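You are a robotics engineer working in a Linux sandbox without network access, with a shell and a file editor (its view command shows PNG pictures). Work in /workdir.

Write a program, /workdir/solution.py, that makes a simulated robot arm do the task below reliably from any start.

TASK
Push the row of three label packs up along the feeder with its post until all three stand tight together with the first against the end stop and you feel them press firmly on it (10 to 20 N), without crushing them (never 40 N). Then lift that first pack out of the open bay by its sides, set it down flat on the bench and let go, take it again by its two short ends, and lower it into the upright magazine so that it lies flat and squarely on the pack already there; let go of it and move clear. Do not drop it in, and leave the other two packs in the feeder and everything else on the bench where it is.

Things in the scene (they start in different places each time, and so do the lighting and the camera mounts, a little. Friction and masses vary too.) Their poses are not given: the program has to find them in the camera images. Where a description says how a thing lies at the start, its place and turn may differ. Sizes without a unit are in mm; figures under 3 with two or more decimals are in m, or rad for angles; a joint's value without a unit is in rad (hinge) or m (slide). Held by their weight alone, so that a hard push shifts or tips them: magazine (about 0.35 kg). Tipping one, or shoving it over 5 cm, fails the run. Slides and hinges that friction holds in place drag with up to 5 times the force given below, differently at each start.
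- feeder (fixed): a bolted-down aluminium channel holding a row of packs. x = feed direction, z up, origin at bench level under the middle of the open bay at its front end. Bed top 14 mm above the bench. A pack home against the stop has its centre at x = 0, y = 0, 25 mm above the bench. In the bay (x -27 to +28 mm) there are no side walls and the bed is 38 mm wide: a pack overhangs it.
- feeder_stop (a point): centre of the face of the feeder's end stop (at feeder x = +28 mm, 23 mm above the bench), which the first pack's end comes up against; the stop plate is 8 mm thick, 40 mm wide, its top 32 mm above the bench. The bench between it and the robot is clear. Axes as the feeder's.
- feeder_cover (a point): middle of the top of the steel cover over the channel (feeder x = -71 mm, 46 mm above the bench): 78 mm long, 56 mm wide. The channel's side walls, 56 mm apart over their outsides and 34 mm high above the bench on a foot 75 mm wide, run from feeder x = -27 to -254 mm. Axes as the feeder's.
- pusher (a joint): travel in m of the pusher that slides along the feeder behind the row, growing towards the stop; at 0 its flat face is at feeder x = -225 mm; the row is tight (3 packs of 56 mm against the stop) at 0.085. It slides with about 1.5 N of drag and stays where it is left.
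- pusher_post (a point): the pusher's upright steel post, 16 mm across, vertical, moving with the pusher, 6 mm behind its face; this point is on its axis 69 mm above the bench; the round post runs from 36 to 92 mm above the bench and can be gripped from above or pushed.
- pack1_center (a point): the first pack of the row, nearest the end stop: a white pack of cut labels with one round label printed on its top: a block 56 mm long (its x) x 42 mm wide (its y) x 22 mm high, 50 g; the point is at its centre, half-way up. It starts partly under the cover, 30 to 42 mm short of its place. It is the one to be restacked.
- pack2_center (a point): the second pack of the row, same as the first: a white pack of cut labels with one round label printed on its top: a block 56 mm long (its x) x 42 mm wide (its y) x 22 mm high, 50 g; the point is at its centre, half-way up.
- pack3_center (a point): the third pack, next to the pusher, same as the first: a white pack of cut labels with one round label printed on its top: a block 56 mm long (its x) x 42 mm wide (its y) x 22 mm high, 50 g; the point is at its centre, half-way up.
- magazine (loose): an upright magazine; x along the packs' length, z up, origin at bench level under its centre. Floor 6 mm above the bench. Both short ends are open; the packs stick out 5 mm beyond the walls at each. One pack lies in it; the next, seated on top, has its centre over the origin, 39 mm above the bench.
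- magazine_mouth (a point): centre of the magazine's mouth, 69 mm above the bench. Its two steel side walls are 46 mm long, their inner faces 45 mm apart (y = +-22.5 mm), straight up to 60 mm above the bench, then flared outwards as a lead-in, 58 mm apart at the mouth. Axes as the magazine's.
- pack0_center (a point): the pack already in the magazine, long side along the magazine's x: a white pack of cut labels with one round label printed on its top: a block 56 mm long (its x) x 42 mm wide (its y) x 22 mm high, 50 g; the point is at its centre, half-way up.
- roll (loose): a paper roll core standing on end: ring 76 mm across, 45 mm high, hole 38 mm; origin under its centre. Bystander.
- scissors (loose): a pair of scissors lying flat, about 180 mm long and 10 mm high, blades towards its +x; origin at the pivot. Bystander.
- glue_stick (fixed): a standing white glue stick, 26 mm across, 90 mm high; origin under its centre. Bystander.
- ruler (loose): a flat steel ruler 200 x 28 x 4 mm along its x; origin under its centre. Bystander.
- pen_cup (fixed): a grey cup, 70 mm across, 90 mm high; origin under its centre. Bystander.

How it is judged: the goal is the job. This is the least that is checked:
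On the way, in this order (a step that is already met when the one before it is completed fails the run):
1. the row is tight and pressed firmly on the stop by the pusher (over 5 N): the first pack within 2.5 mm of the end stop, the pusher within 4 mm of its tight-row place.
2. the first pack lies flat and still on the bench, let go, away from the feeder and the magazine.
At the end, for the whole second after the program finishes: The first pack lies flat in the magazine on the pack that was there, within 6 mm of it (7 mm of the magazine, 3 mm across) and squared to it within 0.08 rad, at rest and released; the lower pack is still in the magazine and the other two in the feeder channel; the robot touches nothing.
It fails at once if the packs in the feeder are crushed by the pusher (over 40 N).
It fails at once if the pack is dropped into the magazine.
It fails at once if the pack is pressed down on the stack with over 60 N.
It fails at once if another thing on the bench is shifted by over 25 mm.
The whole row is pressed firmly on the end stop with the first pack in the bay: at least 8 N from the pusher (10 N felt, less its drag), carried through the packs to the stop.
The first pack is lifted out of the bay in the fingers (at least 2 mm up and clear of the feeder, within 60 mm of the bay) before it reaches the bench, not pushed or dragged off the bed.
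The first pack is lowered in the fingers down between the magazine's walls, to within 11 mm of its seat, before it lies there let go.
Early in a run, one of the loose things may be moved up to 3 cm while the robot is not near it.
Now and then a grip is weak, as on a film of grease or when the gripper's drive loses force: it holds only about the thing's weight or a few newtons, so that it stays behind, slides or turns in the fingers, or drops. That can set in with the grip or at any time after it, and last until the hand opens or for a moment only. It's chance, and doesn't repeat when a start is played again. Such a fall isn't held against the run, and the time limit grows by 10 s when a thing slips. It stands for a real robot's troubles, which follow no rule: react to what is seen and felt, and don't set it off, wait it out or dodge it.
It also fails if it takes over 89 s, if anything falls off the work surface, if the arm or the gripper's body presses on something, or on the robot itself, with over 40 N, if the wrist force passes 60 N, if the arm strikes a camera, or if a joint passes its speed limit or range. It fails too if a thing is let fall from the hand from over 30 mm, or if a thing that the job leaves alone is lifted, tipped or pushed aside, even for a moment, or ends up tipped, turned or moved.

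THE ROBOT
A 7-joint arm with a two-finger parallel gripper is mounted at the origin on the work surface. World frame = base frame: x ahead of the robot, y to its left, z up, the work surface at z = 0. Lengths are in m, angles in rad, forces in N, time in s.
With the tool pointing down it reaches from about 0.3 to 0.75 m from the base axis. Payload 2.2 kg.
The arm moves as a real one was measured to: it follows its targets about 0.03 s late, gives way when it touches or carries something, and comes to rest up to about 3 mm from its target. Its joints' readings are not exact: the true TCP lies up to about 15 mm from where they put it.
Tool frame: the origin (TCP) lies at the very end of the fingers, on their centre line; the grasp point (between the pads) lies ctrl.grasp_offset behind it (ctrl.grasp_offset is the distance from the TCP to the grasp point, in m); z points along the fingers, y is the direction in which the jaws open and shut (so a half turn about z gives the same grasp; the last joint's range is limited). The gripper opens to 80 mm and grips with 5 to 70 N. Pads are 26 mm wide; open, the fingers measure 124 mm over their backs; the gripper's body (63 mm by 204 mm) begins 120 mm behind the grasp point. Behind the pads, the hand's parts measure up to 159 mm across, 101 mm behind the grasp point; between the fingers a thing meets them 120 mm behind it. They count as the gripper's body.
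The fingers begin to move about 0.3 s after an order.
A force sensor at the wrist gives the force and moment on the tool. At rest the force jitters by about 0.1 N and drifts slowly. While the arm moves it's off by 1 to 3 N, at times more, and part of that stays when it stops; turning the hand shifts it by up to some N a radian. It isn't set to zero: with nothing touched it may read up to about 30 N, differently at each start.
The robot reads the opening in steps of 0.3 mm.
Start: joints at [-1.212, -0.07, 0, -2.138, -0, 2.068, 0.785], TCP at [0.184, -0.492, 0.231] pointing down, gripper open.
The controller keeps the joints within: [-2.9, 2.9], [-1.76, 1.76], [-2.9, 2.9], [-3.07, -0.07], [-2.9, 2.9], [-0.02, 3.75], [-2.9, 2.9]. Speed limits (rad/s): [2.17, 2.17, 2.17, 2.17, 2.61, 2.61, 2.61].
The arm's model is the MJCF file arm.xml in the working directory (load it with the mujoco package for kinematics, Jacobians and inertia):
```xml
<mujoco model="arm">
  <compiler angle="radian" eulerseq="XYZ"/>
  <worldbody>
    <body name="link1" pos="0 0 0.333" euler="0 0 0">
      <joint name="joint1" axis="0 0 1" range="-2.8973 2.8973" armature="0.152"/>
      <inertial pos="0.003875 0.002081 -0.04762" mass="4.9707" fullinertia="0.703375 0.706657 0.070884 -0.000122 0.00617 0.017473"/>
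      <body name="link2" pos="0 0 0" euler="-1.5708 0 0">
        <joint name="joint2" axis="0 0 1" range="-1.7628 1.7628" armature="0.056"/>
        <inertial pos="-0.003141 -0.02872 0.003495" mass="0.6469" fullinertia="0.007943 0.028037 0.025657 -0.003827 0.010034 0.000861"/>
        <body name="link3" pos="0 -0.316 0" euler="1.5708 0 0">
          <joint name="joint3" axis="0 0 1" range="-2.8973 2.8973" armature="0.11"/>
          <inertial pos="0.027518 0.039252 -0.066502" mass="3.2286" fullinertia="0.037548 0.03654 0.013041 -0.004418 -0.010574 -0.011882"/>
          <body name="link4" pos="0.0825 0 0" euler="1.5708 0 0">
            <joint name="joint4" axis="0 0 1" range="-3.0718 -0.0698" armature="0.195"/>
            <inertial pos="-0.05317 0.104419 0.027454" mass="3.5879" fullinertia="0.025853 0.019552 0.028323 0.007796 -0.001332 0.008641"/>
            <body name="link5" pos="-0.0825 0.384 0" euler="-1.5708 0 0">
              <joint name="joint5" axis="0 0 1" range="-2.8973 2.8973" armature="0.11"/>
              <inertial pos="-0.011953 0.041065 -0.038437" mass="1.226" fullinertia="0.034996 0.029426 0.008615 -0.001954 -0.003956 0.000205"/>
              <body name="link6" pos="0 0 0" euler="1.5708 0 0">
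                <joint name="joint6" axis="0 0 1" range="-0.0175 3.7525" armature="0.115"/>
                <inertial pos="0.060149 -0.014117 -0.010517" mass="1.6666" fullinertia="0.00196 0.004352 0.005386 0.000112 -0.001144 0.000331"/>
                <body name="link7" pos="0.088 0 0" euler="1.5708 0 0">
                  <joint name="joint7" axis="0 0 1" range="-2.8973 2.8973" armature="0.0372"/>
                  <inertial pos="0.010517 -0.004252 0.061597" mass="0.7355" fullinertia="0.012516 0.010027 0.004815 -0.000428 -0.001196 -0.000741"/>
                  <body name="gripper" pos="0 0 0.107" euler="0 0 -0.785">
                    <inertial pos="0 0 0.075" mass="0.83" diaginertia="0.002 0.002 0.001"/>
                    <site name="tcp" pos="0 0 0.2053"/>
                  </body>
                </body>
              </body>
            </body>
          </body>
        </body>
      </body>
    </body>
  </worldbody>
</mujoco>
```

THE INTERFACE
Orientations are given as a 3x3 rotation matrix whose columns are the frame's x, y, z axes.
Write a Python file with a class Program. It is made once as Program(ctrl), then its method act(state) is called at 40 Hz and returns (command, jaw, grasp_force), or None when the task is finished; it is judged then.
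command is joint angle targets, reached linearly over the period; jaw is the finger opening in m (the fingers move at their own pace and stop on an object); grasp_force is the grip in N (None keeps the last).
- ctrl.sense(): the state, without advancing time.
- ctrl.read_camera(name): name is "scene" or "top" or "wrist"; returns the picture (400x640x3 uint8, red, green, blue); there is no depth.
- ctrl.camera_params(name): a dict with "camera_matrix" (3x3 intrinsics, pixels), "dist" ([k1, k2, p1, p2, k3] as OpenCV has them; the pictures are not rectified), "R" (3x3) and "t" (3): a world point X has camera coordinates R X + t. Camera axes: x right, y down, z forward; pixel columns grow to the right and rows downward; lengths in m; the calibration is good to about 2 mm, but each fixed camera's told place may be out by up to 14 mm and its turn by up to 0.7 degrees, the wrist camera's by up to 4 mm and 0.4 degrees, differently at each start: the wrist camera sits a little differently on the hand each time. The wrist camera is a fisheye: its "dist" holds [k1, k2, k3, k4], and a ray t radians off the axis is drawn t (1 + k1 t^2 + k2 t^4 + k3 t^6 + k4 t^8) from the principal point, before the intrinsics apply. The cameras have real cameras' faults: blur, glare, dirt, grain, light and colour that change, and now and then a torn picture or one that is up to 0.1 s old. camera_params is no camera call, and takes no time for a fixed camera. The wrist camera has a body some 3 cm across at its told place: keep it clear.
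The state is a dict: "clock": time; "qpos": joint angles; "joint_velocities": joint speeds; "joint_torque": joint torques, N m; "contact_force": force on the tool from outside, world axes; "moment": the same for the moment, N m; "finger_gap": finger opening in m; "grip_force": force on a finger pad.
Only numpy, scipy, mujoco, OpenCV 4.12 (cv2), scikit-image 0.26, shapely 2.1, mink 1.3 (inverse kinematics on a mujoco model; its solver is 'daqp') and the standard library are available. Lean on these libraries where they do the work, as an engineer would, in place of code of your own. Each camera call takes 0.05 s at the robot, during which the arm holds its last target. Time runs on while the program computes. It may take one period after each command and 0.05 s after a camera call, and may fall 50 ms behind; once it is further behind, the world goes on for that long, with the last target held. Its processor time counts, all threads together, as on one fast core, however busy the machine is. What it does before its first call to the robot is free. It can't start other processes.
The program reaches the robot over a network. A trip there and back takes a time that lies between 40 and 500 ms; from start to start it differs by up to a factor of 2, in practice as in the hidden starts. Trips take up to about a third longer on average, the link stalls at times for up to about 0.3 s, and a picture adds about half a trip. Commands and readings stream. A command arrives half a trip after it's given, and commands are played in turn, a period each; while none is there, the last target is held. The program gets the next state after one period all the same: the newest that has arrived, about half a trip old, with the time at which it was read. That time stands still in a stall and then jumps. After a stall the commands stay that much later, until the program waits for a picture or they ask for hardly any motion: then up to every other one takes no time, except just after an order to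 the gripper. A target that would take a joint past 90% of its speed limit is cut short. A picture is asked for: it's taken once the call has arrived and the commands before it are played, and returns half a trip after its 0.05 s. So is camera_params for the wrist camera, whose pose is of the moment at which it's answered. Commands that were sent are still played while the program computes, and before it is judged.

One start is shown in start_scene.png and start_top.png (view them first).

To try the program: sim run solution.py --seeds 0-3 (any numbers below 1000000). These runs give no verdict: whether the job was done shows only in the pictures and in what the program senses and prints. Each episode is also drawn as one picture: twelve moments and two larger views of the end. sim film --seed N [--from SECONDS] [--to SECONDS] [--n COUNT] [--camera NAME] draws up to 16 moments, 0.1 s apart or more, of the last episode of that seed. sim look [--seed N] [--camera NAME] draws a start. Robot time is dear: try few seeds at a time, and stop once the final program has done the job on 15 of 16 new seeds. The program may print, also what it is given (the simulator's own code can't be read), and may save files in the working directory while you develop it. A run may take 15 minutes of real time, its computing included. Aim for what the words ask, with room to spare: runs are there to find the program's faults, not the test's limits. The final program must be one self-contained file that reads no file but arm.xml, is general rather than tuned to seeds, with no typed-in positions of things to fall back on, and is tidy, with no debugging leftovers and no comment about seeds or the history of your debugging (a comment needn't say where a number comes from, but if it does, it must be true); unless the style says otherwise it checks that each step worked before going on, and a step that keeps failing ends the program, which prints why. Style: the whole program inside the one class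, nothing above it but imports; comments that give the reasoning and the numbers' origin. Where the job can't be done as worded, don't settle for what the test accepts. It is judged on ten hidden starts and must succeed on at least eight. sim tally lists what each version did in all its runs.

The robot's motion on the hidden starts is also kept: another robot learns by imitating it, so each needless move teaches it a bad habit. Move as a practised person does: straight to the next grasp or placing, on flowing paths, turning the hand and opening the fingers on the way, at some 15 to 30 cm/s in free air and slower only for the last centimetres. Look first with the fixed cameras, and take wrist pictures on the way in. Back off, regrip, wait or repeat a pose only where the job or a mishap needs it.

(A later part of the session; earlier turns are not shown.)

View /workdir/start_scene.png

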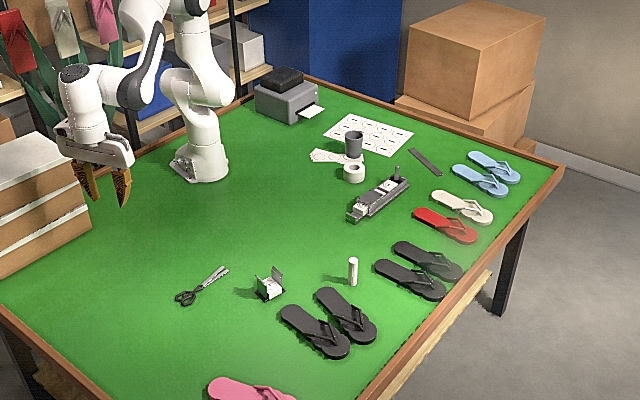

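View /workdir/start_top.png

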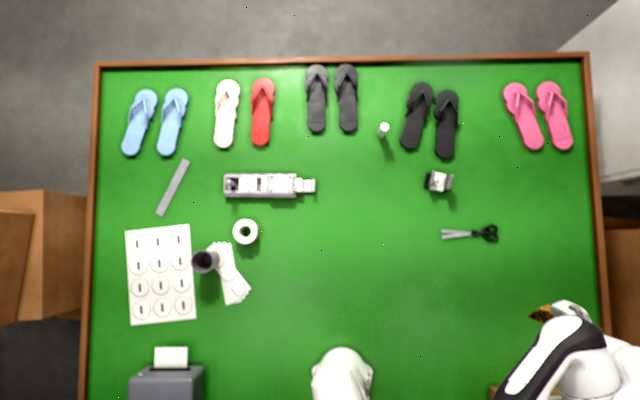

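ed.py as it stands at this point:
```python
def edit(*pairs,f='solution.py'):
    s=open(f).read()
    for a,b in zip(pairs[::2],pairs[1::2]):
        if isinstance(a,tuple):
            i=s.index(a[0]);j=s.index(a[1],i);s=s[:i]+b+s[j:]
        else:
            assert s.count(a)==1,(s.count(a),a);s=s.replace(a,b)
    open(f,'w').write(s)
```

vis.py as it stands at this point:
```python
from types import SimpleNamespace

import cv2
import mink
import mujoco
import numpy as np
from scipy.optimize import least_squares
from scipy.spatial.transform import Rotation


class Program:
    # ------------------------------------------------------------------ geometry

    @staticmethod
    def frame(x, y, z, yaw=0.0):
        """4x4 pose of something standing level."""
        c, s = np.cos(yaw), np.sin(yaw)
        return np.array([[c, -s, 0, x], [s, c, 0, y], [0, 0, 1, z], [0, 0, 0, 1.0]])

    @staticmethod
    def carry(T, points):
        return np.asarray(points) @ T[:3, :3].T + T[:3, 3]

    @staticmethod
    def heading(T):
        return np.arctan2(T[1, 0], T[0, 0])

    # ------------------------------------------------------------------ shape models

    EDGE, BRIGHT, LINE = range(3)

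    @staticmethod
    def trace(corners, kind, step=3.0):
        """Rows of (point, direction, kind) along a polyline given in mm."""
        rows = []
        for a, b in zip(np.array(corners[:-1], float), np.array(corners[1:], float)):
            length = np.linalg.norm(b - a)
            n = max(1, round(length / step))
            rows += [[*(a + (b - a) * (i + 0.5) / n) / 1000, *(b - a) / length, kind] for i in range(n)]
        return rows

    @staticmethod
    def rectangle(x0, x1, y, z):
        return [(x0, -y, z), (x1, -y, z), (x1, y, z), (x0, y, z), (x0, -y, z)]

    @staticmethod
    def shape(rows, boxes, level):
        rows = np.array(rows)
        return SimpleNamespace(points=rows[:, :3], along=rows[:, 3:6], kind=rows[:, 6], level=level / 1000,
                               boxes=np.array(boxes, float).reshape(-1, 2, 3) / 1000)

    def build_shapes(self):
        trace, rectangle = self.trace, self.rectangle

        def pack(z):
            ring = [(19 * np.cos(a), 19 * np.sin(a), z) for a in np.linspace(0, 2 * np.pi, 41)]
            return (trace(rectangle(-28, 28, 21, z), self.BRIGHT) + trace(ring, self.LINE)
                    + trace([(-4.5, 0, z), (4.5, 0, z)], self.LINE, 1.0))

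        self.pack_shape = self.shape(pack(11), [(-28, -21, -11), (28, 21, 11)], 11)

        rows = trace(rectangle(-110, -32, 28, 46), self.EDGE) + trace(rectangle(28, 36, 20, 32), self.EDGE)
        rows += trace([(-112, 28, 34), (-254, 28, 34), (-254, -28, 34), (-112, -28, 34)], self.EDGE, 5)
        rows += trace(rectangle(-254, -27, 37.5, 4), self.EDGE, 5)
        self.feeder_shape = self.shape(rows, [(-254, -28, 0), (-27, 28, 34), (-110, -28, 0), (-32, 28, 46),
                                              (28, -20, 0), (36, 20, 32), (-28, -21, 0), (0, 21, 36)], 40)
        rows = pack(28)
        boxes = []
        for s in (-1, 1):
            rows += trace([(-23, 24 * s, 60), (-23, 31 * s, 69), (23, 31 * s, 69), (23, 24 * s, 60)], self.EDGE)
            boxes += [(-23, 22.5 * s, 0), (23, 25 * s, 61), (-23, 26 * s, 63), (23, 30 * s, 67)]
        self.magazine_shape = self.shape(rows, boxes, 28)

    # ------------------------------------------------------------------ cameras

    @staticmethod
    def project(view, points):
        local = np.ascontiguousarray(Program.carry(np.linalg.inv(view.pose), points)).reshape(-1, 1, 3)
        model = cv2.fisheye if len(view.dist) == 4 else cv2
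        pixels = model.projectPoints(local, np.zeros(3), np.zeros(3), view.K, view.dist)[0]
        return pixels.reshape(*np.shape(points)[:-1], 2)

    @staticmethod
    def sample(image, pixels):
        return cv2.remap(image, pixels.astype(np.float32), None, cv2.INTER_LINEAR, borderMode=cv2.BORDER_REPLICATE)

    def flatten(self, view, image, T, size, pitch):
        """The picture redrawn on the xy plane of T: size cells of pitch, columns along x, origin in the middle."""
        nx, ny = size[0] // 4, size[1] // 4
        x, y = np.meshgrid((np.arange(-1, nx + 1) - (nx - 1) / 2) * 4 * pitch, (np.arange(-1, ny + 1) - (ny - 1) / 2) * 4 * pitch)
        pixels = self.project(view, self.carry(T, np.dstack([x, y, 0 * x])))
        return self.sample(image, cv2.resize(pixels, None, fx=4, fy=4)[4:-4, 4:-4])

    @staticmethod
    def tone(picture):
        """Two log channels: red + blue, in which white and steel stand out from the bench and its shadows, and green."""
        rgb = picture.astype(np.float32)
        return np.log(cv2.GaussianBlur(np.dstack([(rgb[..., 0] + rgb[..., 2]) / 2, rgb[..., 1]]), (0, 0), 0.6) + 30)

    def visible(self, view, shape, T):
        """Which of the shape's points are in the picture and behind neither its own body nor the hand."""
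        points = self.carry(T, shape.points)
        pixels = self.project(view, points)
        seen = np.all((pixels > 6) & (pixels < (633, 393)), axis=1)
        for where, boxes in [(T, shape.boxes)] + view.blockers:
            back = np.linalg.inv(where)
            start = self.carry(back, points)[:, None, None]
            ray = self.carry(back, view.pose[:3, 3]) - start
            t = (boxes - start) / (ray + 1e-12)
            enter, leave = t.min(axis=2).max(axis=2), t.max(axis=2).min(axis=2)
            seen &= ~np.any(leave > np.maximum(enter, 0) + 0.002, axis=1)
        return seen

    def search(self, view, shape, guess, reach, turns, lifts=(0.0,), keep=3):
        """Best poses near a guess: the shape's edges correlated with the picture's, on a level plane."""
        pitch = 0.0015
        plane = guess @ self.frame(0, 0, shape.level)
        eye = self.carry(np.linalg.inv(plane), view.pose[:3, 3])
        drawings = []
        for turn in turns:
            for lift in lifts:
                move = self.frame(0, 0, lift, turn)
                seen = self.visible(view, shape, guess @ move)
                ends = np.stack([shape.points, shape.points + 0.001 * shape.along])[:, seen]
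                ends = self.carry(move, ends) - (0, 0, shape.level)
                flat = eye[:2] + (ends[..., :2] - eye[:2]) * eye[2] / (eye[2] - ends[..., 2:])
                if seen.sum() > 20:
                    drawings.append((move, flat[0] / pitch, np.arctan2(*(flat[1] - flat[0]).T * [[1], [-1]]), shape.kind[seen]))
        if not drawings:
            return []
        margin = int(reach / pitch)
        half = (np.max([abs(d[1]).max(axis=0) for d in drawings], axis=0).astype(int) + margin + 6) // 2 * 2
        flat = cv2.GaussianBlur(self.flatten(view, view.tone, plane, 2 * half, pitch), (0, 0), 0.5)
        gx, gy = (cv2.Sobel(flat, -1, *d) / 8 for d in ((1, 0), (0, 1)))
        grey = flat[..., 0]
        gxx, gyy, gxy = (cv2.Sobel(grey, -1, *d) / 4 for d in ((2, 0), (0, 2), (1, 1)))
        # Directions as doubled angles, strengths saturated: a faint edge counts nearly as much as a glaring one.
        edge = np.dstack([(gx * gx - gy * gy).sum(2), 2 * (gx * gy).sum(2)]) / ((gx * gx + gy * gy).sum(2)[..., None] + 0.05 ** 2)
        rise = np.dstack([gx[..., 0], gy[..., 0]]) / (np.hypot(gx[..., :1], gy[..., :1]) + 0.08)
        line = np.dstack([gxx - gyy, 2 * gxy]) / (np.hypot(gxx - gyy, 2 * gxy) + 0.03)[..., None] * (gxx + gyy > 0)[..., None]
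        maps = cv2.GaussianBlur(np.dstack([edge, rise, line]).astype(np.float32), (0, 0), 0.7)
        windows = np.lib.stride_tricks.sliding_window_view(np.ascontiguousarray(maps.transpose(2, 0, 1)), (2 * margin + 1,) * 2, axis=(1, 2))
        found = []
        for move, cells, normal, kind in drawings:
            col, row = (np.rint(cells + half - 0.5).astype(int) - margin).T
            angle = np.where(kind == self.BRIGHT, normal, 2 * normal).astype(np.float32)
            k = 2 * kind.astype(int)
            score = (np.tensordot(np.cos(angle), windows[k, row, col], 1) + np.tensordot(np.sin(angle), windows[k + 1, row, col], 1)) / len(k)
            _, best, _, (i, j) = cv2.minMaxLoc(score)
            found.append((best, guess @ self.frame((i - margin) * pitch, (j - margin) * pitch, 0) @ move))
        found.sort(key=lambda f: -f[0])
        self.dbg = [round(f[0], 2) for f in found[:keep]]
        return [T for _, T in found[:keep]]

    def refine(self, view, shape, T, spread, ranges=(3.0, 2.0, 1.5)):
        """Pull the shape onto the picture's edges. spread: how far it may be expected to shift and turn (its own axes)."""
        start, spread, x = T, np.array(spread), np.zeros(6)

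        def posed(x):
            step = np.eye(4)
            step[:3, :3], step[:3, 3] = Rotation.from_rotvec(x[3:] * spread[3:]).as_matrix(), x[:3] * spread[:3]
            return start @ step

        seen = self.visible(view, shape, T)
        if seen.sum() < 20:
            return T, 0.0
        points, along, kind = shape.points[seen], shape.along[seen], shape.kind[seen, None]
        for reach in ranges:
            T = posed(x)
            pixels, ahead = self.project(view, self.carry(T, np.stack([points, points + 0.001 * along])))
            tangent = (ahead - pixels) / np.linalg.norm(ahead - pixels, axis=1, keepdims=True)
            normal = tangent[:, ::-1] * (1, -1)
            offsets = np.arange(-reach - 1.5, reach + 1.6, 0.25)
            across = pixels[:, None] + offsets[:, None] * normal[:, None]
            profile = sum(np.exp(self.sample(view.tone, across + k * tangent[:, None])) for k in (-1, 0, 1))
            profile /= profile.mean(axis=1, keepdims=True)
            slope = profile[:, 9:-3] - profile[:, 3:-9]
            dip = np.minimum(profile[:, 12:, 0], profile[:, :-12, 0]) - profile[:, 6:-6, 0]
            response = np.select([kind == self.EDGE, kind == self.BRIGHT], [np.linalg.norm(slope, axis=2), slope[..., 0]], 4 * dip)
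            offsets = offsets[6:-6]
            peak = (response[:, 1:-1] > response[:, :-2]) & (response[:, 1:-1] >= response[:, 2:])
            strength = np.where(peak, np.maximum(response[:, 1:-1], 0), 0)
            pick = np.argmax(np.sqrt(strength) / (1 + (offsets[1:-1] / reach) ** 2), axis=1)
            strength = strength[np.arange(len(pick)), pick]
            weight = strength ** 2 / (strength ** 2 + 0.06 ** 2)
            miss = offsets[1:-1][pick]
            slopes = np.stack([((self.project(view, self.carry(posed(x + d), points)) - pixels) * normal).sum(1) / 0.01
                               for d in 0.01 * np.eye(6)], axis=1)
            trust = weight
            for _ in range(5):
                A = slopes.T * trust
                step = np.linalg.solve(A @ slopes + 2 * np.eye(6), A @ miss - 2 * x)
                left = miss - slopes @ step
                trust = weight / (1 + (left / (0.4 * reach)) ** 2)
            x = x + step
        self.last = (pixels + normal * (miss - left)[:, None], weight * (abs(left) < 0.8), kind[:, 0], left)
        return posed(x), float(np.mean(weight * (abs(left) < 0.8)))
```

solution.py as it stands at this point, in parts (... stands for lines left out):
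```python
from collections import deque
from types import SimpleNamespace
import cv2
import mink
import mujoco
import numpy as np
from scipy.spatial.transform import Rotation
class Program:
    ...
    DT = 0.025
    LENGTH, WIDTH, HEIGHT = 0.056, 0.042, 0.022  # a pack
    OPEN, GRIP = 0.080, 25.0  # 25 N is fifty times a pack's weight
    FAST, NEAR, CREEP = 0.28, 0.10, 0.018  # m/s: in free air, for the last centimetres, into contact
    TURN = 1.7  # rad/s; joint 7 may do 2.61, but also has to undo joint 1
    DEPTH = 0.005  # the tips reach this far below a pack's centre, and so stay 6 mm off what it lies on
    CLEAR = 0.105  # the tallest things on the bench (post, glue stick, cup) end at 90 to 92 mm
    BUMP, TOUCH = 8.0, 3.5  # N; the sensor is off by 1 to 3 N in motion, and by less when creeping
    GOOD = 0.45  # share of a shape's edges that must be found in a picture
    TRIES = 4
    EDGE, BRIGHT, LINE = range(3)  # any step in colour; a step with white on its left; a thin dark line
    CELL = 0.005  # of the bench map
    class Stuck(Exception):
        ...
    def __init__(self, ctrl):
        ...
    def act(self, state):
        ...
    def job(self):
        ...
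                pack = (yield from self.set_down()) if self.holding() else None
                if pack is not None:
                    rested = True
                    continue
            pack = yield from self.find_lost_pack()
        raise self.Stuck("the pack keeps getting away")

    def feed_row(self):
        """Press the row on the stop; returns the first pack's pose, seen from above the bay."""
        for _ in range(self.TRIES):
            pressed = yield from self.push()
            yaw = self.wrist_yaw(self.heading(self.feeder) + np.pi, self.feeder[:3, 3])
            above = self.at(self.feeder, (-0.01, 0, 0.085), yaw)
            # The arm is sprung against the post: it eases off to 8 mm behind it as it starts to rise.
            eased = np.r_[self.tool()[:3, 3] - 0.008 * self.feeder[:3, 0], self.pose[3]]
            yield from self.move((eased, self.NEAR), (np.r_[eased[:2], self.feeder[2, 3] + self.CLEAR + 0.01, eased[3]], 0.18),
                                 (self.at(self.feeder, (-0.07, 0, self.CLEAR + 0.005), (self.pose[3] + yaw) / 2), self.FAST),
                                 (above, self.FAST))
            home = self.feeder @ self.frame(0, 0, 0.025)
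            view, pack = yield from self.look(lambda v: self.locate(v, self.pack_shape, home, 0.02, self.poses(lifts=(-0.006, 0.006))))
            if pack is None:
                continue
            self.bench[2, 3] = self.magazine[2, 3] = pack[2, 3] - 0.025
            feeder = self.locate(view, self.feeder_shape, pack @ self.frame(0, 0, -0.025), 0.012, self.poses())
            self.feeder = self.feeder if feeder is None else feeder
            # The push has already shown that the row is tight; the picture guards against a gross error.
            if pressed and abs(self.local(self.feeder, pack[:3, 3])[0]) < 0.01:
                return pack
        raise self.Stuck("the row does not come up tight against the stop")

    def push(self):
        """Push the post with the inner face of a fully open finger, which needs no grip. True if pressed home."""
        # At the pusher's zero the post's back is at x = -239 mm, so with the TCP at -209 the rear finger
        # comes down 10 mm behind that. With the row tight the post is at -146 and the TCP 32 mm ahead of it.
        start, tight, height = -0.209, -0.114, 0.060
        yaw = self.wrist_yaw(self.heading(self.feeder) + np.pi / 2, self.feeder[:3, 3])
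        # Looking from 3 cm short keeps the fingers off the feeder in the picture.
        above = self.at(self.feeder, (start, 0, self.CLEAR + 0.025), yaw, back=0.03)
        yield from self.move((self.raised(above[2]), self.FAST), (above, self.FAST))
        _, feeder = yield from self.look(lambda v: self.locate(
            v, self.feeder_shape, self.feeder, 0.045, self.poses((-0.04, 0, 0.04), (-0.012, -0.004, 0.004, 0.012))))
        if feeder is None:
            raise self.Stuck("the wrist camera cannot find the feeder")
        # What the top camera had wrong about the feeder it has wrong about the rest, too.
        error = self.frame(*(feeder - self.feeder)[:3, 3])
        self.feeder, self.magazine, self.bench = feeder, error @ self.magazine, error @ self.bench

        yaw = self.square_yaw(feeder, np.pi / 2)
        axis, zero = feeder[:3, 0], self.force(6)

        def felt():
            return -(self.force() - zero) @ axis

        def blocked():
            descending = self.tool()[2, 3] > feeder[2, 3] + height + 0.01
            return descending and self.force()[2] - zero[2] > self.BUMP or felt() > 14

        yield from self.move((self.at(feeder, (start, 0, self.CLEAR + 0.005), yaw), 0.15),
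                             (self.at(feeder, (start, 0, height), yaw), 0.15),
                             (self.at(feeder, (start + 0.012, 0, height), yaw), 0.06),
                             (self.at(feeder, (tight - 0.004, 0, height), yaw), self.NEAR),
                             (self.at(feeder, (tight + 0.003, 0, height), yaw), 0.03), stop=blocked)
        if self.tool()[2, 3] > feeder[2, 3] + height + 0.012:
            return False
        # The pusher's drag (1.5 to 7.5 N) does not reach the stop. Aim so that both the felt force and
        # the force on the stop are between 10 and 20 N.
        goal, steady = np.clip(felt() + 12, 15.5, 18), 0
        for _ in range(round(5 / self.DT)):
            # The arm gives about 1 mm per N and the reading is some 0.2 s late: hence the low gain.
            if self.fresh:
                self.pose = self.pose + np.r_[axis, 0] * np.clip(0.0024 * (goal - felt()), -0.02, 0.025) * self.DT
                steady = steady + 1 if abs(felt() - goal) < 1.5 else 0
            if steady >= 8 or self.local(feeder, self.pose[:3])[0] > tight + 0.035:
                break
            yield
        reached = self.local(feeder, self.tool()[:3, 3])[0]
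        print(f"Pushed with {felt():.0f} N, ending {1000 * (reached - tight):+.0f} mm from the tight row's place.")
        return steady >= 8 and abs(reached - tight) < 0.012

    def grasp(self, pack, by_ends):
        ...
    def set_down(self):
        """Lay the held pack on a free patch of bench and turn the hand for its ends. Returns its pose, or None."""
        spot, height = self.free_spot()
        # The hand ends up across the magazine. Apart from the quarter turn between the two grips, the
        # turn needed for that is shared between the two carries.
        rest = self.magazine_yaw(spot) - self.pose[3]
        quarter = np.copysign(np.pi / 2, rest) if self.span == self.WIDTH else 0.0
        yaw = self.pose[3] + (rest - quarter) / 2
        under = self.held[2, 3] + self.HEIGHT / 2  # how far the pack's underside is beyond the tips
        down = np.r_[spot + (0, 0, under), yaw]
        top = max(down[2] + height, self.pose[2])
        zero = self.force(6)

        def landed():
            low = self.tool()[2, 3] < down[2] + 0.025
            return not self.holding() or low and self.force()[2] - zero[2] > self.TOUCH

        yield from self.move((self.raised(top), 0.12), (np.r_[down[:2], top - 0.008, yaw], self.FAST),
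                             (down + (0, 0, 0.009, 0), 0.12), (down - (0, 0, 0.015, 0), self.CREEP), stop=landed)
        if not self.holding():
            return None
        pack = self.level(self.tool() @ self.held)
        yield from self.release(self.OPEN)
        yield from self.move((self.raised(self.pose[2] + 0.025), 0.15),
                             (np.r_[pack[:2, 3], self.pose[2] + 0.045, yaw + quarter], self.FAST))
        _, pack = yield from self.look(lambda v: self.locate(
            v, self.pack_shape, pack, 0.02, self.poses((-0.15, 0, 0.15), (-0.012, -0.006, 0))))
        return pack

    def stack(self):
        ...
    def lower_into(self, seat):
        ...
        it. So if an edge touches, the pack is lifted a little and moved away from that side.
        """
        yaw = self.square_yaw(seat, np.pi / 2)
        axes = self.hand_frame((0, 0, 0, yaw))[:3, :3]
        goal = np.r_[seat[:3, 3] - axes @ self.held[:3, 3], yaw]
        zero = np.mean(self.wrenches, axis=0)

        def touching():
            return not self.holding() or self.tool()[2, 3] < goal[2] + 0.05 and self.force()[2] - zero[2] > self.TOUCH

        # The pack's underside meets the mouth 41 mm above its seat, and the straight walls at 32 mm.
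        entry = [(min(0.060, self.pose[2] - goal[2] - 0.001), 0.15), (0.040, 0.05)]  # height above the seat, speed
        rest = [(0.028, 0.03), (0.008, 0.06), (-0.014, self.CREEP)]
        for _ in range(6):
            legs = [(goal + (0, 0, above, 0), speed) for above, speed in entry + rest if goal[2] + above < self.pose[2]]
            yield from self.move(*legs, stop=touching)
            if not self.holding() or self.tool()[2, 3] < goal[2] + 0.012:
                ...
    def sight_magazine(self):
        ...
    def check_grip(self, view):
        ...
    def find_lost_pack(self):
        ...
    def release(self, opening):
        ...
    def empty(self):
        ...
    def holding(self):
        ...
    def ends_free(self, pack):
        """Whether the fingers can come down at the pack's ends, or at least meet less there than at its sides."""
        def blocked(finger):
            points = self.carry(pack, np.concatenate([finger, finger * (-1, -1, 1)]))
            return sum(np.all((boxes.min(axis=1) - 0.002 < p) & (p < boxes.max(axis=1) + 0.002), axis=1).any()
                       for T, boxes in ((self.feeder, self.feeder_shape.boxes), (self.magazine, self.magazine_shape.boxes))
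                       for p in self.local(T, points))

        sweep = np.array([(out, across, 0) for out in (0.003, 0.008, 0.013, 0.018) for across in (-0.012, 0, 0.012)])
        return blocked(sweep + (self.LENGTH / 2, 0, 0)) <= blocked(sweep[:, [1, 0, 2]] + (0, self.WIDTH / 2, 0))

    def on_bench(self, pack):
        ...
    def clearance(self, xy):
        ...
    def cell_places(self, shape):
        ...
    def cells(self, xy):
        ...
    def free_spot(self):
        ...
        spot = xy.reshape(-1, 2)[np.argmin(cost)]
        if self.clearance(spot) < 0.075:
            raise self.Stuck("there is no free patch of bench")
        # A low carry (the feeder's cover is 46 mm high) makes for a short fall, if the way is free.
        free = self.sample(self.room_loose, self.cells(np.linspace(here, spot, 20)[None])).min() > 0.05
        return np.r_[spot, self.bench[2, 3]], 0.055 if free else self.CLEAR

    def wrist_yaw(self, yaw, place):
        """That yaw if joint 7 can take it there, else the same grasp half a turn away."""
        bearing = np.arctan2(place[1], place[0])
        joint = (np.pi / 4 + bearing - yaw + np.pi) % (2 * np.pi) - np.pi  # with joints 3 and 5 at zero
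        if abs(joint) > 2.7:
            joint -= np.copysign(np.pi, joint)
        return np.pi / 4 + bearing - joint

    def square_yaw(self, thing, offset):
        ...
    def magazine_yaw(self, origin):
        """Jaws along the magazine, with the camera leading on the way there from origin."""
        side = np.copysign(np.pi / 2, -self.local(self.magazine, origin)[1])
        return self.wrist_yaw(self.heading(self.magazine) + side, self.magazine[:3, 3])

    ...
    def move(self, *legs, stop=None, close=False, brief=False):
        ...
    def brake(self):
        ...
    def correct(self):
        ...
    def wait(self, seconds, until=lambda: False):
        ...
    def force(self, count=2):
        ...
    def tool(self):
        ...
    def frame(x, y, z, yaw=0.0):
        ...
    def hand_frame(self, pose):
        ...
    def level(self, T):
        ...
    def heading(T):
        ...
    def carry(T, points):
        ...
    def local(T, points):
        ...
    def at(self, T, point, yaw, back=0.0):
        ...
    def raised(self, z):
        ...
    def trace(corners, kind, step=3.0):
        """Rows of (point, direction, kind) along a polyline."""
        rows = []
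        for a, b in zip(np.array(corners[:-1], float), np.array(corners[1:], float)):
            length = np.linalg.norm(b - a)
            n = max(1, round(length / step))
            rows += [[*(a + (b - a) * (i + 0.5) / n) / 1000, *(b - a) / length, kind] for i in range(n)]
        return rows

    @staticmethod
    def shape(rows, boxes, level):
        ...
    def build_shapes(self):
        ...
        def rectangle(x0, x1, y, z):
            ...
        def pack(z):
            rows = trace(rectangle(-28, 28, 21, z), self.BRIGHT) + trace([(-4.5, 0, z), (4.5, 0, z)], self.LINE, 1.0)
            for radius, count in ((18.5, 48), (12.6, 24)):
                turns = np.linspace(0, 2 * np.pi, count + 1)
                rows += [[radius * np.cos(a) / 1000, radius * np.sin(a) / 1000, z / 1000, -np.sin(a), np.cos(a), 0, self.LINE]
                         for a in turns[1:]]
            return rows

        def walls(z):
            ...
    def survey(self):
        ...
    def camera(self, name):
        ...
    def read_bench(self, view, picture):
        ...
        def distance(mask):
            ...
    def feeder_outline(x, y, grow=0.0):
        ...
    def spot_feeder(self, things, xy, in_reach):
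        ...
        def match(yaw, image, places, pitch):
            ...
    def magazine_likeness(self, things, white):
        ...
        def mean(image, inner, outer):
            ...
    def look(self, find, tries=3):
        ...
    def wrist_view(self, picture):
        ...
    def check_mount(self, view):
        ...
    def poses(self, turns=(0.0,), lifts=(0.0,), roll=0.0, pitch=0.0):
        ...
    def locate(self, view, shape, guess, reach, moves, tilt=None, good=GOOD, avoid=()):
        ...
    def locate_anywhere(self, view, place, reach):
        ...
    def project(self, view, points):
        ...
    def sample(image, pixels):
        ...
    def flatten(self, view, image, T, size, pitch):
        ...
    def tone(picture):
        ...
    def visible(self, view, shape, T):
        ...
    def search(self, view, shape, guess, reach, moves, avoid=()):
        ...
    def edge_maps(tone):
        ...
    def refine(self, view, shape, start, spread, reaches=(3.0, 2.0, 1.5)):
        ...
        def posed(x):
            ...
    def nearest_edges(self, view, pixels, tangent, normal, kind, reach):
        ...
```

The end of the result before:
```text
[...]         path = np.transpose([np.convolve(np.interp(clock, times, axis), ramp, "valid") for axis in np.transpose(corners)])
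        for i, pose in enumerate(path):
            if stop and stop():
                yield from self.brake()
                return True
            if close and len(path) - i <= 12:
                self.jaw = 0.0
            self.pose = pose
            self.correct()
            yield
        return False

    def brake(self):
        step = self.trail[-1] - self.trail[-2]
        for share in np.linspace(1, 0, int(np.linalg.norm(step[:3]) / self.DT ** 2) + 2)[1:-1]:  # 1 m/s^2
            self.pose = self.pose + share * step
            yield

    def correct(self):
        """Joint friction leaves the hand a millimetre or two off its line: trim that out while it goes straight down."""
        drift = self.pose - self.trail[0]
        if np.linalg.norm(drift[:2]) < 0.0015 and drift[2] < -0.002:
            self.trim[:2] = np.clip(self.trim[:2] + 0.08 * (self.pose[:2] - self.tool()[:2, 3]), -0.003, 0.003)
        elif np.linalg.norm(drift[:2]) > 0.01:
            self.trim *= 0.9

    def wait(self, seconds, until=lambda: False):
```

```bash
cd /workdir; cat > e8.py <<'E'
from ed import edit
edit(
("    def feed_row","        # Looking from 3 cm"),
'''    def feed_row(self):
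        """Press the row on the stop; returns the first pack's pose, seen from above the bay."""
        # At the pusher's zero the post's back is at feeder x = -239 mm. With the TCP at -209, the rear
        # finger comes down 10 mm behind that.
        start = -0.209
        for _ in range(self.TRIES):
            pressed = yield from self.push(start)
            # The arm is sprung against the post: it eases off to 8 mm behind it as it starts to rise.
            eased = np.r_[self.tool()[:3, 3] - 0.008 * self.feeder[:3, 0], self.pose[3]]
            start = self.local(self.feeder, eased[:3])[0] - 0.012
            yaw = self.wrist_yaw(self.heading(self.feeder) + np.pi, self.feeder[:3, 3])
            yield from self.move((eased, self.NEAR),
                                 (np.r_[eased[:2], self.feeder[2, 3] + self.CLEAR + 0.01, eased[3]], 0.18),
                                 (self.at(self.feeder, (-0.07, 0, self.CLEAR + 0.005), (eased[3] + yaw) / 2), self.FAST),
                                 (self.at(self.feeder, (-0.01, 0, 0.085), yaw), self.FAST))
            view, pack = yield from self.look(lambda v: self.locate(
                v, self.pack_shape, self.feeder @ self.frame(0, 0, 0.025), 0.02, self.poses(lifts=(-0.006, 0.006))))
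            if pack is None:
                continue
            self.bench[2, 3] = self.magazine[2, 3] = pack[2, 3] - 0.025
            feeder = self.locate(view, self.feeder_shape, pack @ self.frame(0, 0, -0.025), 0.012, self.poses())
            self.feeder = self.feeder if feeder is None else feeder
            # The push has already shown that the row is tight; the picture guards against a gross error.
            if pressed and abs(self.local(self.feeder, pack[:3, 3])[0]) < 0.01:
                return pack
        raise self.Stuck("the row does not come up tight against the stop")

    def push(self, start):
        """Come down at feeder x = start and push the post with the inner face of a fully open finger.
        True if the row was felt to press on the stop."""
        # With the row tight the post is at x = -146 mm, and the TCP 32 mm ahead of it. The tips pass 14 mm
        # over the cover.
        tight, height = -0.114, 0.060
        yaw = self.wrist_yaw(self.heading(self.feeder) + np.pi / 2, self.feeder[:3, 3])
''',
'''        yaw = self.pose[3] + (rest - quarter) / 2
''','''        yaw = self.wrist_yaw(self.pose[3] + (rest - quarter) / 2, spot)
''',
"self.pose[2] + 0.045, yaw + quarter], self.FAST))","self.pose[2] + 0.045, self.wrist_yaw(yaw + quarter, spot)],\n                              self.FAST))",
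("        def touching():","        entry = "),
'''        # The pack's underside meets the mouth 41 mm above its seat, and the straight walls at 32 mm. A stop
        # well below that is the stack, even if the pack has slid down in the fingers (16 mm at most).
        def inside():
            return self.tool()[2, 3] < goal[2] + 0.021

        def touching():
            limit = 6.0 if inside() else self.TOUCH  # rubbing on a wall must not pass for landing
            return not self.holding() or self.tool()[2, 3] < goal[2] + 0.05 and self.force()[2] - zero[2] > limit

''',
"if not self.holding() or self.tool()[2, 3] < goal[2] + 0.012:","if not self.holding() or inside():",
'''    def wrist_yaw(self, yaw, place):
        """That yaw if joint 7 can take it there, else''','''    def wrist_yaw(self, yaw, place, limit=2.83):
        """That yaw if joint 7 (range 2.9) can take it there, else''',
"abs(joint) > 2.7","abs(joint) > limit",
'''on the way there from origin."""''','''on the way there from origin.
        Joint 7 keeps 10 degrees in hand, as the magazine's turn is only roughly known."""''',
"+ side, self.magazine[:3, 3])","+ side, self.magazine[:3, 3], limit=2.65)",
'''            # The arm gives about 1 mm per N and''','''            # The arm gives about 1 mm per N (measured) and''',
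)
edit("def push(s): return s.phase('push',super().push())","def push(s,*a): return s.phase('push',super().push(*a))",f='wrap.txt')
E
python e8.py; awk 'length>120{print FILENAME":"NR": "$0}' solution.py
```

```text
solution.py:118:                                  (self.at(self.feeder, (-0.07, 0, self.CLEAR + 0.005), (eased[3] + yaw) / 2), self.FAST),
solution.py:331:         pack = self.locate(view, self.pack_shape, expected, 0.012, self.poses(lifts=(0, -0.008)), tilt=(0.05, 0.005), good=0.3)
solution.py:337:             pack, _ = self.refine(view, self.pack_shape, self.level(pack), (0.003, 0.003, 0.003, 0.005, 0.005, 0.02), (1.5, 1.5))
solution.py:392:                        for T, boxes in ((self.feeder, self.feeder_shape.boxes), (self.magazine, self.magazine_shape.boxes))
solution.py:456:         path = np.transpose([np.convolve(np.interp(clock, times, axis), ramp, "valid") for axis in np.transpose(corners)])
solution.py:475:         """Joint friction leaves the hand a millimetre or two off its line: trim that out while it goes straight down."""
solution.py:563:                 rows += [[radius * np.cos(a) / 1000, radius * np.sin(a) / 1000, z / 1000, -np.sin(a), np.cos(a), 0, self.LINE]
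solution.py:584:                 rows += 6 * (trace([(x - 1, y, 47), (x + 1, y, 47)], self.LINE) + trace([(x, y - 1, 47), (x, y + 1, 47)], self.LINE))
solution.py:721:         fits = [self.refine(bare, self.tips_shape, self.frame(x, y, 0), (0.003, 0.003, 0.0005, 1e-4, 1e-4, 0.003), (4, 2, 1.5))
solution.py:725:             self.tip_fits.append((tips[:3, 3], quality ** 8))  # a clean outline counts for much more than a cluttered one
solution.py:737:         """The shape's pose near the guess, or None. It is level, unless tilt gives the roll and pitch to be expected."""
solution.py:759:             lower_pack = np.linalg.norm((pack - self.magazine)[:2, 3]) < 0.04 and pack[2, 3] < self.magazine[2, 3] + 0.028
solution.py:782:         """Two log channels: red and blue, in which white and steel stand out from the bench and its shadows; and green."""
solution.py:808:                 ends = self.carry(move, np.stack([shape.points, shape.points + 0.001 * shape.along])[:, seen]) - (0, 0, shape.level)
solution.py:822:             score = np.tensordot(np.cos(angle), windows[k, row, col], 1) + np.tensordot(np.sin(angle), windows[k + 1, row, col], 1)
solution.py:824:                 cv2.circle(score, np.rint(self.local(guess, place)[:2] / pitch + margin).astype(int).tolist(), 20, 0, -1)
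solution.py:863:             slopes, miss, trust = np.c_[((nudged - pixels) * normal).sum(axis=2).T / 0.01, bleed], miss - bleed * x[6], weight
solution.py:865:                 step = np.linalg.solve((slopes.T * trust) @ slopes + 0.3 * np.eye(7), (slopes.T * trust) @ miss - 0.3 * x)
```

```bash
cd /workdir; cat > e9.py <<'E'
from ed import edit
edit(
'''            yield from self.move((eased, self.NEAR),
''','''            turning = self.at(self.feeder, (-0.07, 0, self.CLEAR + 0.005), (eased[3] + yaw) / 2)
            yield from self.move((eased, self.NEAR),
''',
'''(self.at(self.feeder, (-0.07, 0, self.CLEAR + 0.005), (eased[3] + yaw) / 2), self.FAST),
                                 (self''','''(turning, self.FAST), (self''',
"self.poses(lifts=(0, -0.008)), tilt","self.poses(lifts=(0, -0.008)),\n                           tilt",
'''            pack, _ = self.refine(view, self.pack_shape, self.level(pack), (0.003, 0.003, 0.003, 0.005, 0.005, 0.02), (1.5, 1.5))''',
'''            spread = (0.003, 0.003, 0.003, 0.005, 0.005, 0.02)
            pack, _ = self.refine(view, self.pack_shape, self.level(pack), spread, (1.5, 1.5))''',
'''        def blocked(finger):''','''        things = (self.feeder, self.feeder_shape.boxes), (self.magazine, self.magazine_shape.boxes)

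        def blocked(finger):''',
'''in ((self.feeder, self.feeder_shape.boxes), (self.magazine, self.magazine_shape.boxes))
                       for p''','''in things for p''',
'''ramp, "valid") for axis''','''ramp, "valid")\n                             for axis''',
"Joint friction leaves the hand a millimetre or two off its line: trim that out while it goes straight down.","Joint friction leaves the hand a millimetre or two off its line: trim that out on the way down.",
('''                turns = np.linspace(0, 2''','''            return rows

        def walls'''),
'''                turns = np.arange(count) * 2 * np.pi / count
                rows += [[radius * c / 1000, radius * s / 1000, z / 1000, -s, c, 0, self.LINE]
                         for c, s in zip(np.cos(turns), np.sin(turns))]
''',
'''self.LINE) + trace([(x, y - 1''','''self.LINE)\n                             + trace([(x, y - 1''',
'''        fits = [self.refine(bare, self.tips_shape, self.frame(x, y, 0), (0.003, 0.003, 0.0005, 1e-4, 1e-4, 0.003), (4''','''        spread = (0.003, 0.003, 0.0005, 1e-4, 1e-4, 0.003)
        fits = [self.refine(bare, self.tips_shape, self.frame(x, y, 0), spread, (4''',
"# a clean outline counts for much more than a cluttered one","# a clean outline counts far more than a cluttered one",
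"The shape's pose near the guess, or None. It is level, unless tilt gives the roll and pitch to be expected.","The shape's pose near the guess, or None. It is level, unless tilt gives a likely roll and pitch.",
"lower_pack = np.linalg.norm((pack - self.magazine)[:2, 3]) < 0.04 and pack[2, 3] < self.magazine[2, 3] + 0.028",
"x, y, z = self.local(self.magazine, pack[:3, 3])\n            lower_pack = np.hypot(x, y) < 0.04 and z < 0.028",
"Two log channels: red and blue, in which white and steel stand out from the bench and its shadows; and green.","Two log channels: red plus blue, where white and steel stand out from bench and shadow; and green.",
"ends = self.carry(move, np.stack([shape.points, shape.points + 0.001 * shape.along])[:, seen]) - (0, 0, shape.level)",
"ends = np.stack([shape.points, shape.points + 0.001 * shape.along])[:, seen]\n                ends = self.carry(move, ends) - (0, 0, shape.level)",
"score = np.tensordot(np.cos(angle), windows[k, row, col], 1) + np.tensordot(np.sin(angle), windows[k + 1, row, col], 1)",
"score = (np.tensordot(np.cos(angle), windows[k, row, col], 1)\n                     + np.tensordot(np.sin(angle), windows[k + 1, row, col], 1))",
"cv2.circle(score, np.rint(self.local(guess, place)[:2] / pitch + margin).astype(int).tolist(), 20, 0, -1)",
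"cell = np.rint(self.local(guess, place)[:2] / pitch + margin).astype(int)\n                cv2.circle(score, cell.tolist(), 20, 0, -1)",
"slopes, miss, trust = np.c_[((nudged - pixels) * normal).sum(axis=2).T / 0.01, bleed], miss - bleed * x[6], weight",
"slopes = np.c_[((nudged - pixels) * normal).sum(axis=2).T / 0.01, bleed]\n            miss, trust = miss - bleed * x[6], weight",
"step = np.linalg.solve((slopes.T * trust) @ slopes + 0.3 * np.eye(7), (slopes.T * trust) @ miss - 0.3 * x)",
"weighted = slopes.T * trust\n                step = np.linalg.solve(weighted @ slopes + 0.3 * np.eye(7), weighted @ miss - 0.3 * x)",
)
E
python e9.py; awk 'length>120' solution.py; sed -n '/def wait/,$p' solution.py | sed -n '50,110p;205,300p'; sim run solution.py --seeds 200-207 | grep -v "printed"
```

```text

    # ------------------------------------------------------------------ shapes (mm)

    @staticmethod
    def trace(corners, kind, step=3.0):
        """Rows of (point, direction, kind) along a polyline."""
        rows = []
        for a, b in zip(np.array(corners[:-1], float), np.array(corners[1:], float)):
            length = np.linalg.norm(b - a)
            n = max(1, round(length / step))
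            rows += [[*(a + (b - a) * (i + 0.5) / n) / 1000, *(b - a) / length, kind] for i in range(n)]
        return rows

    @staticmethod
    def shape(rows, boxes, level):
        """Edges to look for, boxes (pairs of corners) that may hide them, and the height of the main ones."""
        rows = np.array(rows)
        return SimpleNamespace(points=rows[:, :3], along=rows[:, 3:6], kind=rows[:, 6], level=level / 1000,
                               boxes=np.reshape(boxes, (-1, 2, 3)) / 1000)

    def build_shapes(self):
        """Sizes are the task's. The label, the screws, the foot, the rear wall and the thickness of the
        magazine's walls were measured in wrist pictures."""
        trace = self.trace

        def rectangle(x0, x1, y, z):
            return [(x0, -y, z), (x1, -y, z), (x1, y, z), (x0, y, z), (x0, -y, z)]

        def pack(z):
            rows = trace(rectangle(-28, 28, 21, z), self.BRIGHT) + trace([(-4.5, 0, z), (4.5, 0, z)], self.LINE, 1.0)
            for radius, count in ((18.5, 48), (12.6, 24)):
                turns = np.arange(count) * 2 * np.pi / count
                rows += [[radius * c / 1000, radius * s / 1000, z / 1000, -s, c, 0, self.LINE]
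                         for c, s in zip(np.cos(turns), np.sin(turns))]
            return rows

        def walls(z):
            return [corner for s in (-1, 1) for corner in
                    [(-23, 22.5 * s, z), (23, 25 * s, z + 61), (-23, 26 * s, z + 63), (23, 30 * s, z + 67)]]

        self.pack_shape = self.shape(pack(11), [(-28, -21, -11), (28, 21, 11)], 11)
        self.stacked_shape = self.shape(pack(11), walls(-39), 11)

        rows = pack(28)
        for s in (-1, 1):
            rows += trace([(-23, 25 * s, 60), (-23, 32 * s, 68), (23, 32 * s, 68), (23, 25 * s, 60)], self.EDGE)
        self.magazine_shape = self.shape(rows, walls(0), 28)

        rows = trace(rectangle(-110, -32, 28, 46), self.EDGE) + trace(rectangle(28, 36, 20, 32), self.EDGE)
        rows += trace([(-112, 28, 34), (-258, 28, 34), (-258, -28, 34), (-112, -28, 34)], self.EDGE, 6)
        rows += trace(rectangle(-258, -24, 37.5, 12), self.EDGE, 6)
        for x in (-100.25, -41.75):
            for y in (-22, 22):  # a screw is a dark dot: a line both ways, and a sure mark, so it counts sixfold
                rows += 6 * (trace([(x - 1, y, 47), (x + 1, y, 47)], self.LINE)
                             + trace([(x, y - 1, 47), (x, y + 1, 47)], self.LINE))
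        self.feeder_shape = self.shape(rows, [(-258, -28, 0), (-27, 28, 34), (-110, -28, 0), (-32, 28, 46),
                                              (28, -20, 0), (36, 20, 32)], 40)

        # The outline of the open fingertips in the tool frame, also measured in wrist pictures.
        rows = []
        for s in (-1, 1):
        alone = np.where(stats[labels, cv2.CC_STAT_AREA] * self.CELL ** 2 < 0.007, 1, 0.5)
        # The roll and the cup are darker in the middle than at the rim; shadow may dim the magazine as a whole.
        middle = mean(white, 0, 0.014)
        filled = np.minimum(middle / (0.65 * cv2.dilate(white, np.ones((13, 13))) + 0.01), 1)
        return patch * alone * filled * np.clip(middle / 0.4, 0.5, 1)

    # ------------------------------------------------------------------ the wrist camera

    def look(self, find, tries=3):
        """Take a wrist picture at rest; take another if find(view) gives None (it may be torn or dazzled)."""
        for _ in range(tries):
            yield from self.wait(0.1)
            picture = self.ctrl.read_camera("wrist")
            self.state = self.ctrl.sense()
            view = self.wrist_view(picture)
            if self.state["finger_gap"] > self.OPEN - 0.001:
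                self.check_mount(view)
            found = find(view)
            if found is not None:
                break
        return view, found

    def wrist_view(self, picture):
        tool, half = self.tool(), self.state["finger_gap"] / 2 + 0.002  # the pads give a little
        # Each finger as three boxes, thickening towards the hand, then the hand's body.
        hand = [[(-0.014, s * half, z), (0.014, s * (half + thick), -0.12)]
                for s in (-1, 1) for z, thick in ((0, 0.005), (-0.012, 0.012), (-0.03, 0.022))]
        blockers = [(tool, np.array(hand + [[(-0.032, -0.102, -0.12), (0.032, 0.102, -0.2)]]))]
        if self.holding():
            blockers.append((tool @ self.held, self.pack_shape.boxes * 1.1))
        return SimpleNamespace(tool=tool, pose=tool @ self.mount, K=self.lens.K, dist=self.lens.dist,
                               tone=self.tone(picture), blockers=blockers)

    def check_mount(self, view):
        """The camera may sit 4 mm off its told place: shift it so that the open fingertips appear where they are."""
        bare = SimpleNamespace(**{**vars(view), "pose": self.told_mount, "blockers": []})
        spread = (0.003, 0.003, 0.0005, 1e-4, 1e-4, 0.003)
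        fits = [self.refine(bare, self.tips_shape, self.frame(x, y, 0), spread, (4, 2, 1.5))
                for x in (-0.003, 0.003) for y in (-0.002, 0.002)]
        tips, quality = max(fits, key=lambda fit: fit[1])
        if quality > 0.55:
            self.tip_fits.append((tips[:3, 3], quality ** 8))  # a clean outline counts far more than a cluttered one
            shifts, weights = zip(*self.tip_fits)
            self.mount = self.frame(*-np.average(shifts, axis=0, weights=weights)) @ self.told_mount
            view.pose = view.tool @ self.mount

    def poses(self, turns=(0.0,), lifts=(0.0,), roll=0.0, pitch=0.0):
        """Poses for a search to try, relative to its guess."""
        lean = np.eye(4)
        lean[:3, :3] = Rotation.from_rotvec((roll, pitch, 0)).as_matrix()
        return [self.frame(0, 0, lift, turn) @ lean for turn in turns for lift in lifts]

    def locate(self, view, shape, guess, reach, moves, tilt=None, good=GOOD, avoid=()):
        """The shape's pose near the guess, or None. It is level, unless tilt gives a likely roll and pitch."""
        spread = (0.01, 0.01, 0.01, *(tilt or (0.005, 0.005)), 0.1)
        fits = [self.refine(view, shape, T, spread) for T in self.search(view, shape, guess, reach, moves, avoid)]
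        if not fits:
            return None
        T, quality = self.refine(view, shape, max(fits, key=lambda fit: fit[1])[0], spread, (1.5, 1.5))
        if quality < good:
            return None
        return T if tilt else self.level(T)

    def locate_anywhere(self, view, place, reach):
        """The first pack near that place: lying at any turn, or leaning on the stop or in the magazine's mouth."""
        guess, others = self.frame(*place[:2, 3], self.bench[2, 3] + 0.025), []
        turns = np.arange(28) * np.pi / 14
        moves = (self.poses(turns[:14], (-0.014, 0, 0.014)) + self.poses(turns, (0.005,), pitch=0.35)
                 + self.poses(turns, (0.03,), roll=0.5))
        for _ in range(3):
            pack = self.locate(view, self.pack_shape, guess, reach, moves, tilt=(0.1, 0.1), avoid=others)
            if pack is None:
                return None
            x, y, z = self.local(self.feeder, pack[:3, 3])
            in_channel = -0.25 < x < -0.04 and abs(y) < 0.02 and z < 0.036
            x, y, z = self.local(self.magazine, pack[:3, 3])
            lower_pack = np.hypot(x, y) < 0.04 and z < 0.028
            if not in_channel and not lower_pack:
                return self.level(pack)
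            others.append(pack[:3, 3])
        return None

    def project(self, view, points):
        local = np.ascontiguousarray(self.local(view.pose, points)).reshape(-1, 1, 3)
        lens = cv2.fisheye if len(view.dist) == 4 else cv2
        return lens.projectPoints(local, np.zeros(3), np.zeros(3), view.K, view.dist)[0].reshape(*points.shape[:-1], 2)

    @staticmethod
    def sample(image, pixels):
        return cv2.remap(image, pixels.astype(np.float32), None, cv2.INTER_LINEAR, borderMode=cv2.BORDER_REPLICATE)

    def flatten(self, view, image, T, size, pitch):
        """The image redrawn on T's xy plane about its origin. Every fourth cell is projected, the rest interpolated."""
        x, y = np.meshgrid(*[(np.arange(-1, n // 4 + 1) - (n // 4 - 1) / 2) * 4 * pitch for n in size])
        pixels = self.project(view, self.carry(T, np.dstack([x, y, 0 * x])))
        return self.sample(image, cv2.resize(pixels, None, fx=4, fy=4)[4:-4, 4:-4])
seed 200: ran (29.0 s, 0.47 s of it while the program computed)
  peaks (forces smoothed over 0.04 s; joint_speed as a share of its limit): {'wrist_N': 18.7, 'joint_speed': 0.73}
    Pushed with 17 N, ending +5 mm from the tight row's place.
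    The pack is not where it should be; looking for it.
    The pack is seen [1.4 0.4 1.7] mm (along, across, up) and 0.003 rad from its seat.
    The pack lies on the stack.
seed 201: ran (25.27 s, 0.34 s of it while the program computed)
  peaks (forces smoothed over 0.04 s; joint_speed as a share of its limit): {'wrist_N': 21.23, 'joint_speed': 0.74}
    Pushed with 19 N, ending +4 mm from the tight row's place.
    The pack is seen [0.4 0.3 2.5] mm (along, across, up) and 0.006 rad from its seat.
    The pack lies on the stack.
seed 202: ran (24.03 s, 0.34 s of it while the program computed)
  peaks (forces smoothed over 0.04 s; joint_speed as a share of its limit): {'wrist_N': 16.97, 'joint_speed': 0.75}
    Pushed with 16 N, ending +4 mm from the tight row's place.
    The pack is seen [0.8 0.1 1.3] mm (along, across, up) and 0.001 rad from its seat.
    The pack lies on the stack.
seed 203: ran (30.01 s, 0.47 s of it while the program computed)
  peaks (forces smoothed over 0.04 s; joint_speed as a share of its limit): {'wrist_N': 15.86, 'joint_speed': 0.73}
    Pushed with 15 N, ending +4 mm from the tight row's place.
    The grip feels weak; taking hold again.
    The pack is not where it should be; looking for it.
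    The pack is seen [1.2 1.2 0.3] mm (along, across, up) and 0.003 rad from its seat.
    The pack lies on the stack.
seed 204: ran (25.62 s, 0.38 s of it while the program computed)
  peaks (forces smoothed over 0.04 s; joint_speed as a share of its limit): {'wrist_N': 17.91, 'joint_speed': 0.73}
    Pushed with 17 N, ending -1 mm from the tight row's place.
    The grip feels weak; taking hold again.
    The pack is seen [1.9 0.7 0.8] mm (along, across, up) and 0.002 rad from its seat.
    The pack lies on the stack.
seed 205: ran (24.43 s, 0.33 s of it while the program computed)
  peaks (forces smoothed over 0.04 s; joint_speed as a share of its limit): {'wrist_N': 17.68, 'joint_speed': 0.75}
    Pushed with 15 N, ending +3 mm from the tight row's place.
    The pack is seen [1.  0.4 3.5] mm (along, across, up) and 0.004 rad from its seat.
    The pack lies on the stack.
seed 206: ran (24.82 s, 0.34 s of it while the program computed)
  peaks (forces smoothed over 0.04 s; joint_speed as a share of its limit): {'wrist_N': 15.17, 'joint_speed': 0.73}
    Pushed with 15 N, ending +4 mm from the tight row's place.
    The pack is seen [1.1 0.2 3.2] mm (along, across, up) and 0.003 rad from its seat.
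    The pack lies on the stack.
seed 207: ran (23.99 s, 0.38 s of it while the program computed)
  peaks (forces smoothed over 0.04 s; joint_speed as a share of its limit): {'wrist_N': 15.93, 'joint_speed': 0.76}
    Pushed with 15 N, ending +6 mm from the tight row's place.
    The pack is seen [1.7 1.3 2.7] mm (along, across, up) and 0.004 rad from its seat.
    The pack lies on the stack.
seed 200 drawn, picture: /workdir/pics/film_32_200.png
seed 201 drawn, picture: /workdir/pics/film_32_201.png
seed 202 drawn, picture: /workdir/pics/film_32_202.png
seed 203 drawn, picture: /workdir/pics/film_32_203.png
seed 204 drawn, picture: /workdir/pics/film_32_204.png
seed 205 drawn, picture: /workdir/pics/film_32_205.png
seed 206 drawn, picture: /workdir/pics/film_32_206.png
seed 207 drawn, picture: /workdir/pics/film_32_207.png
8 run
```

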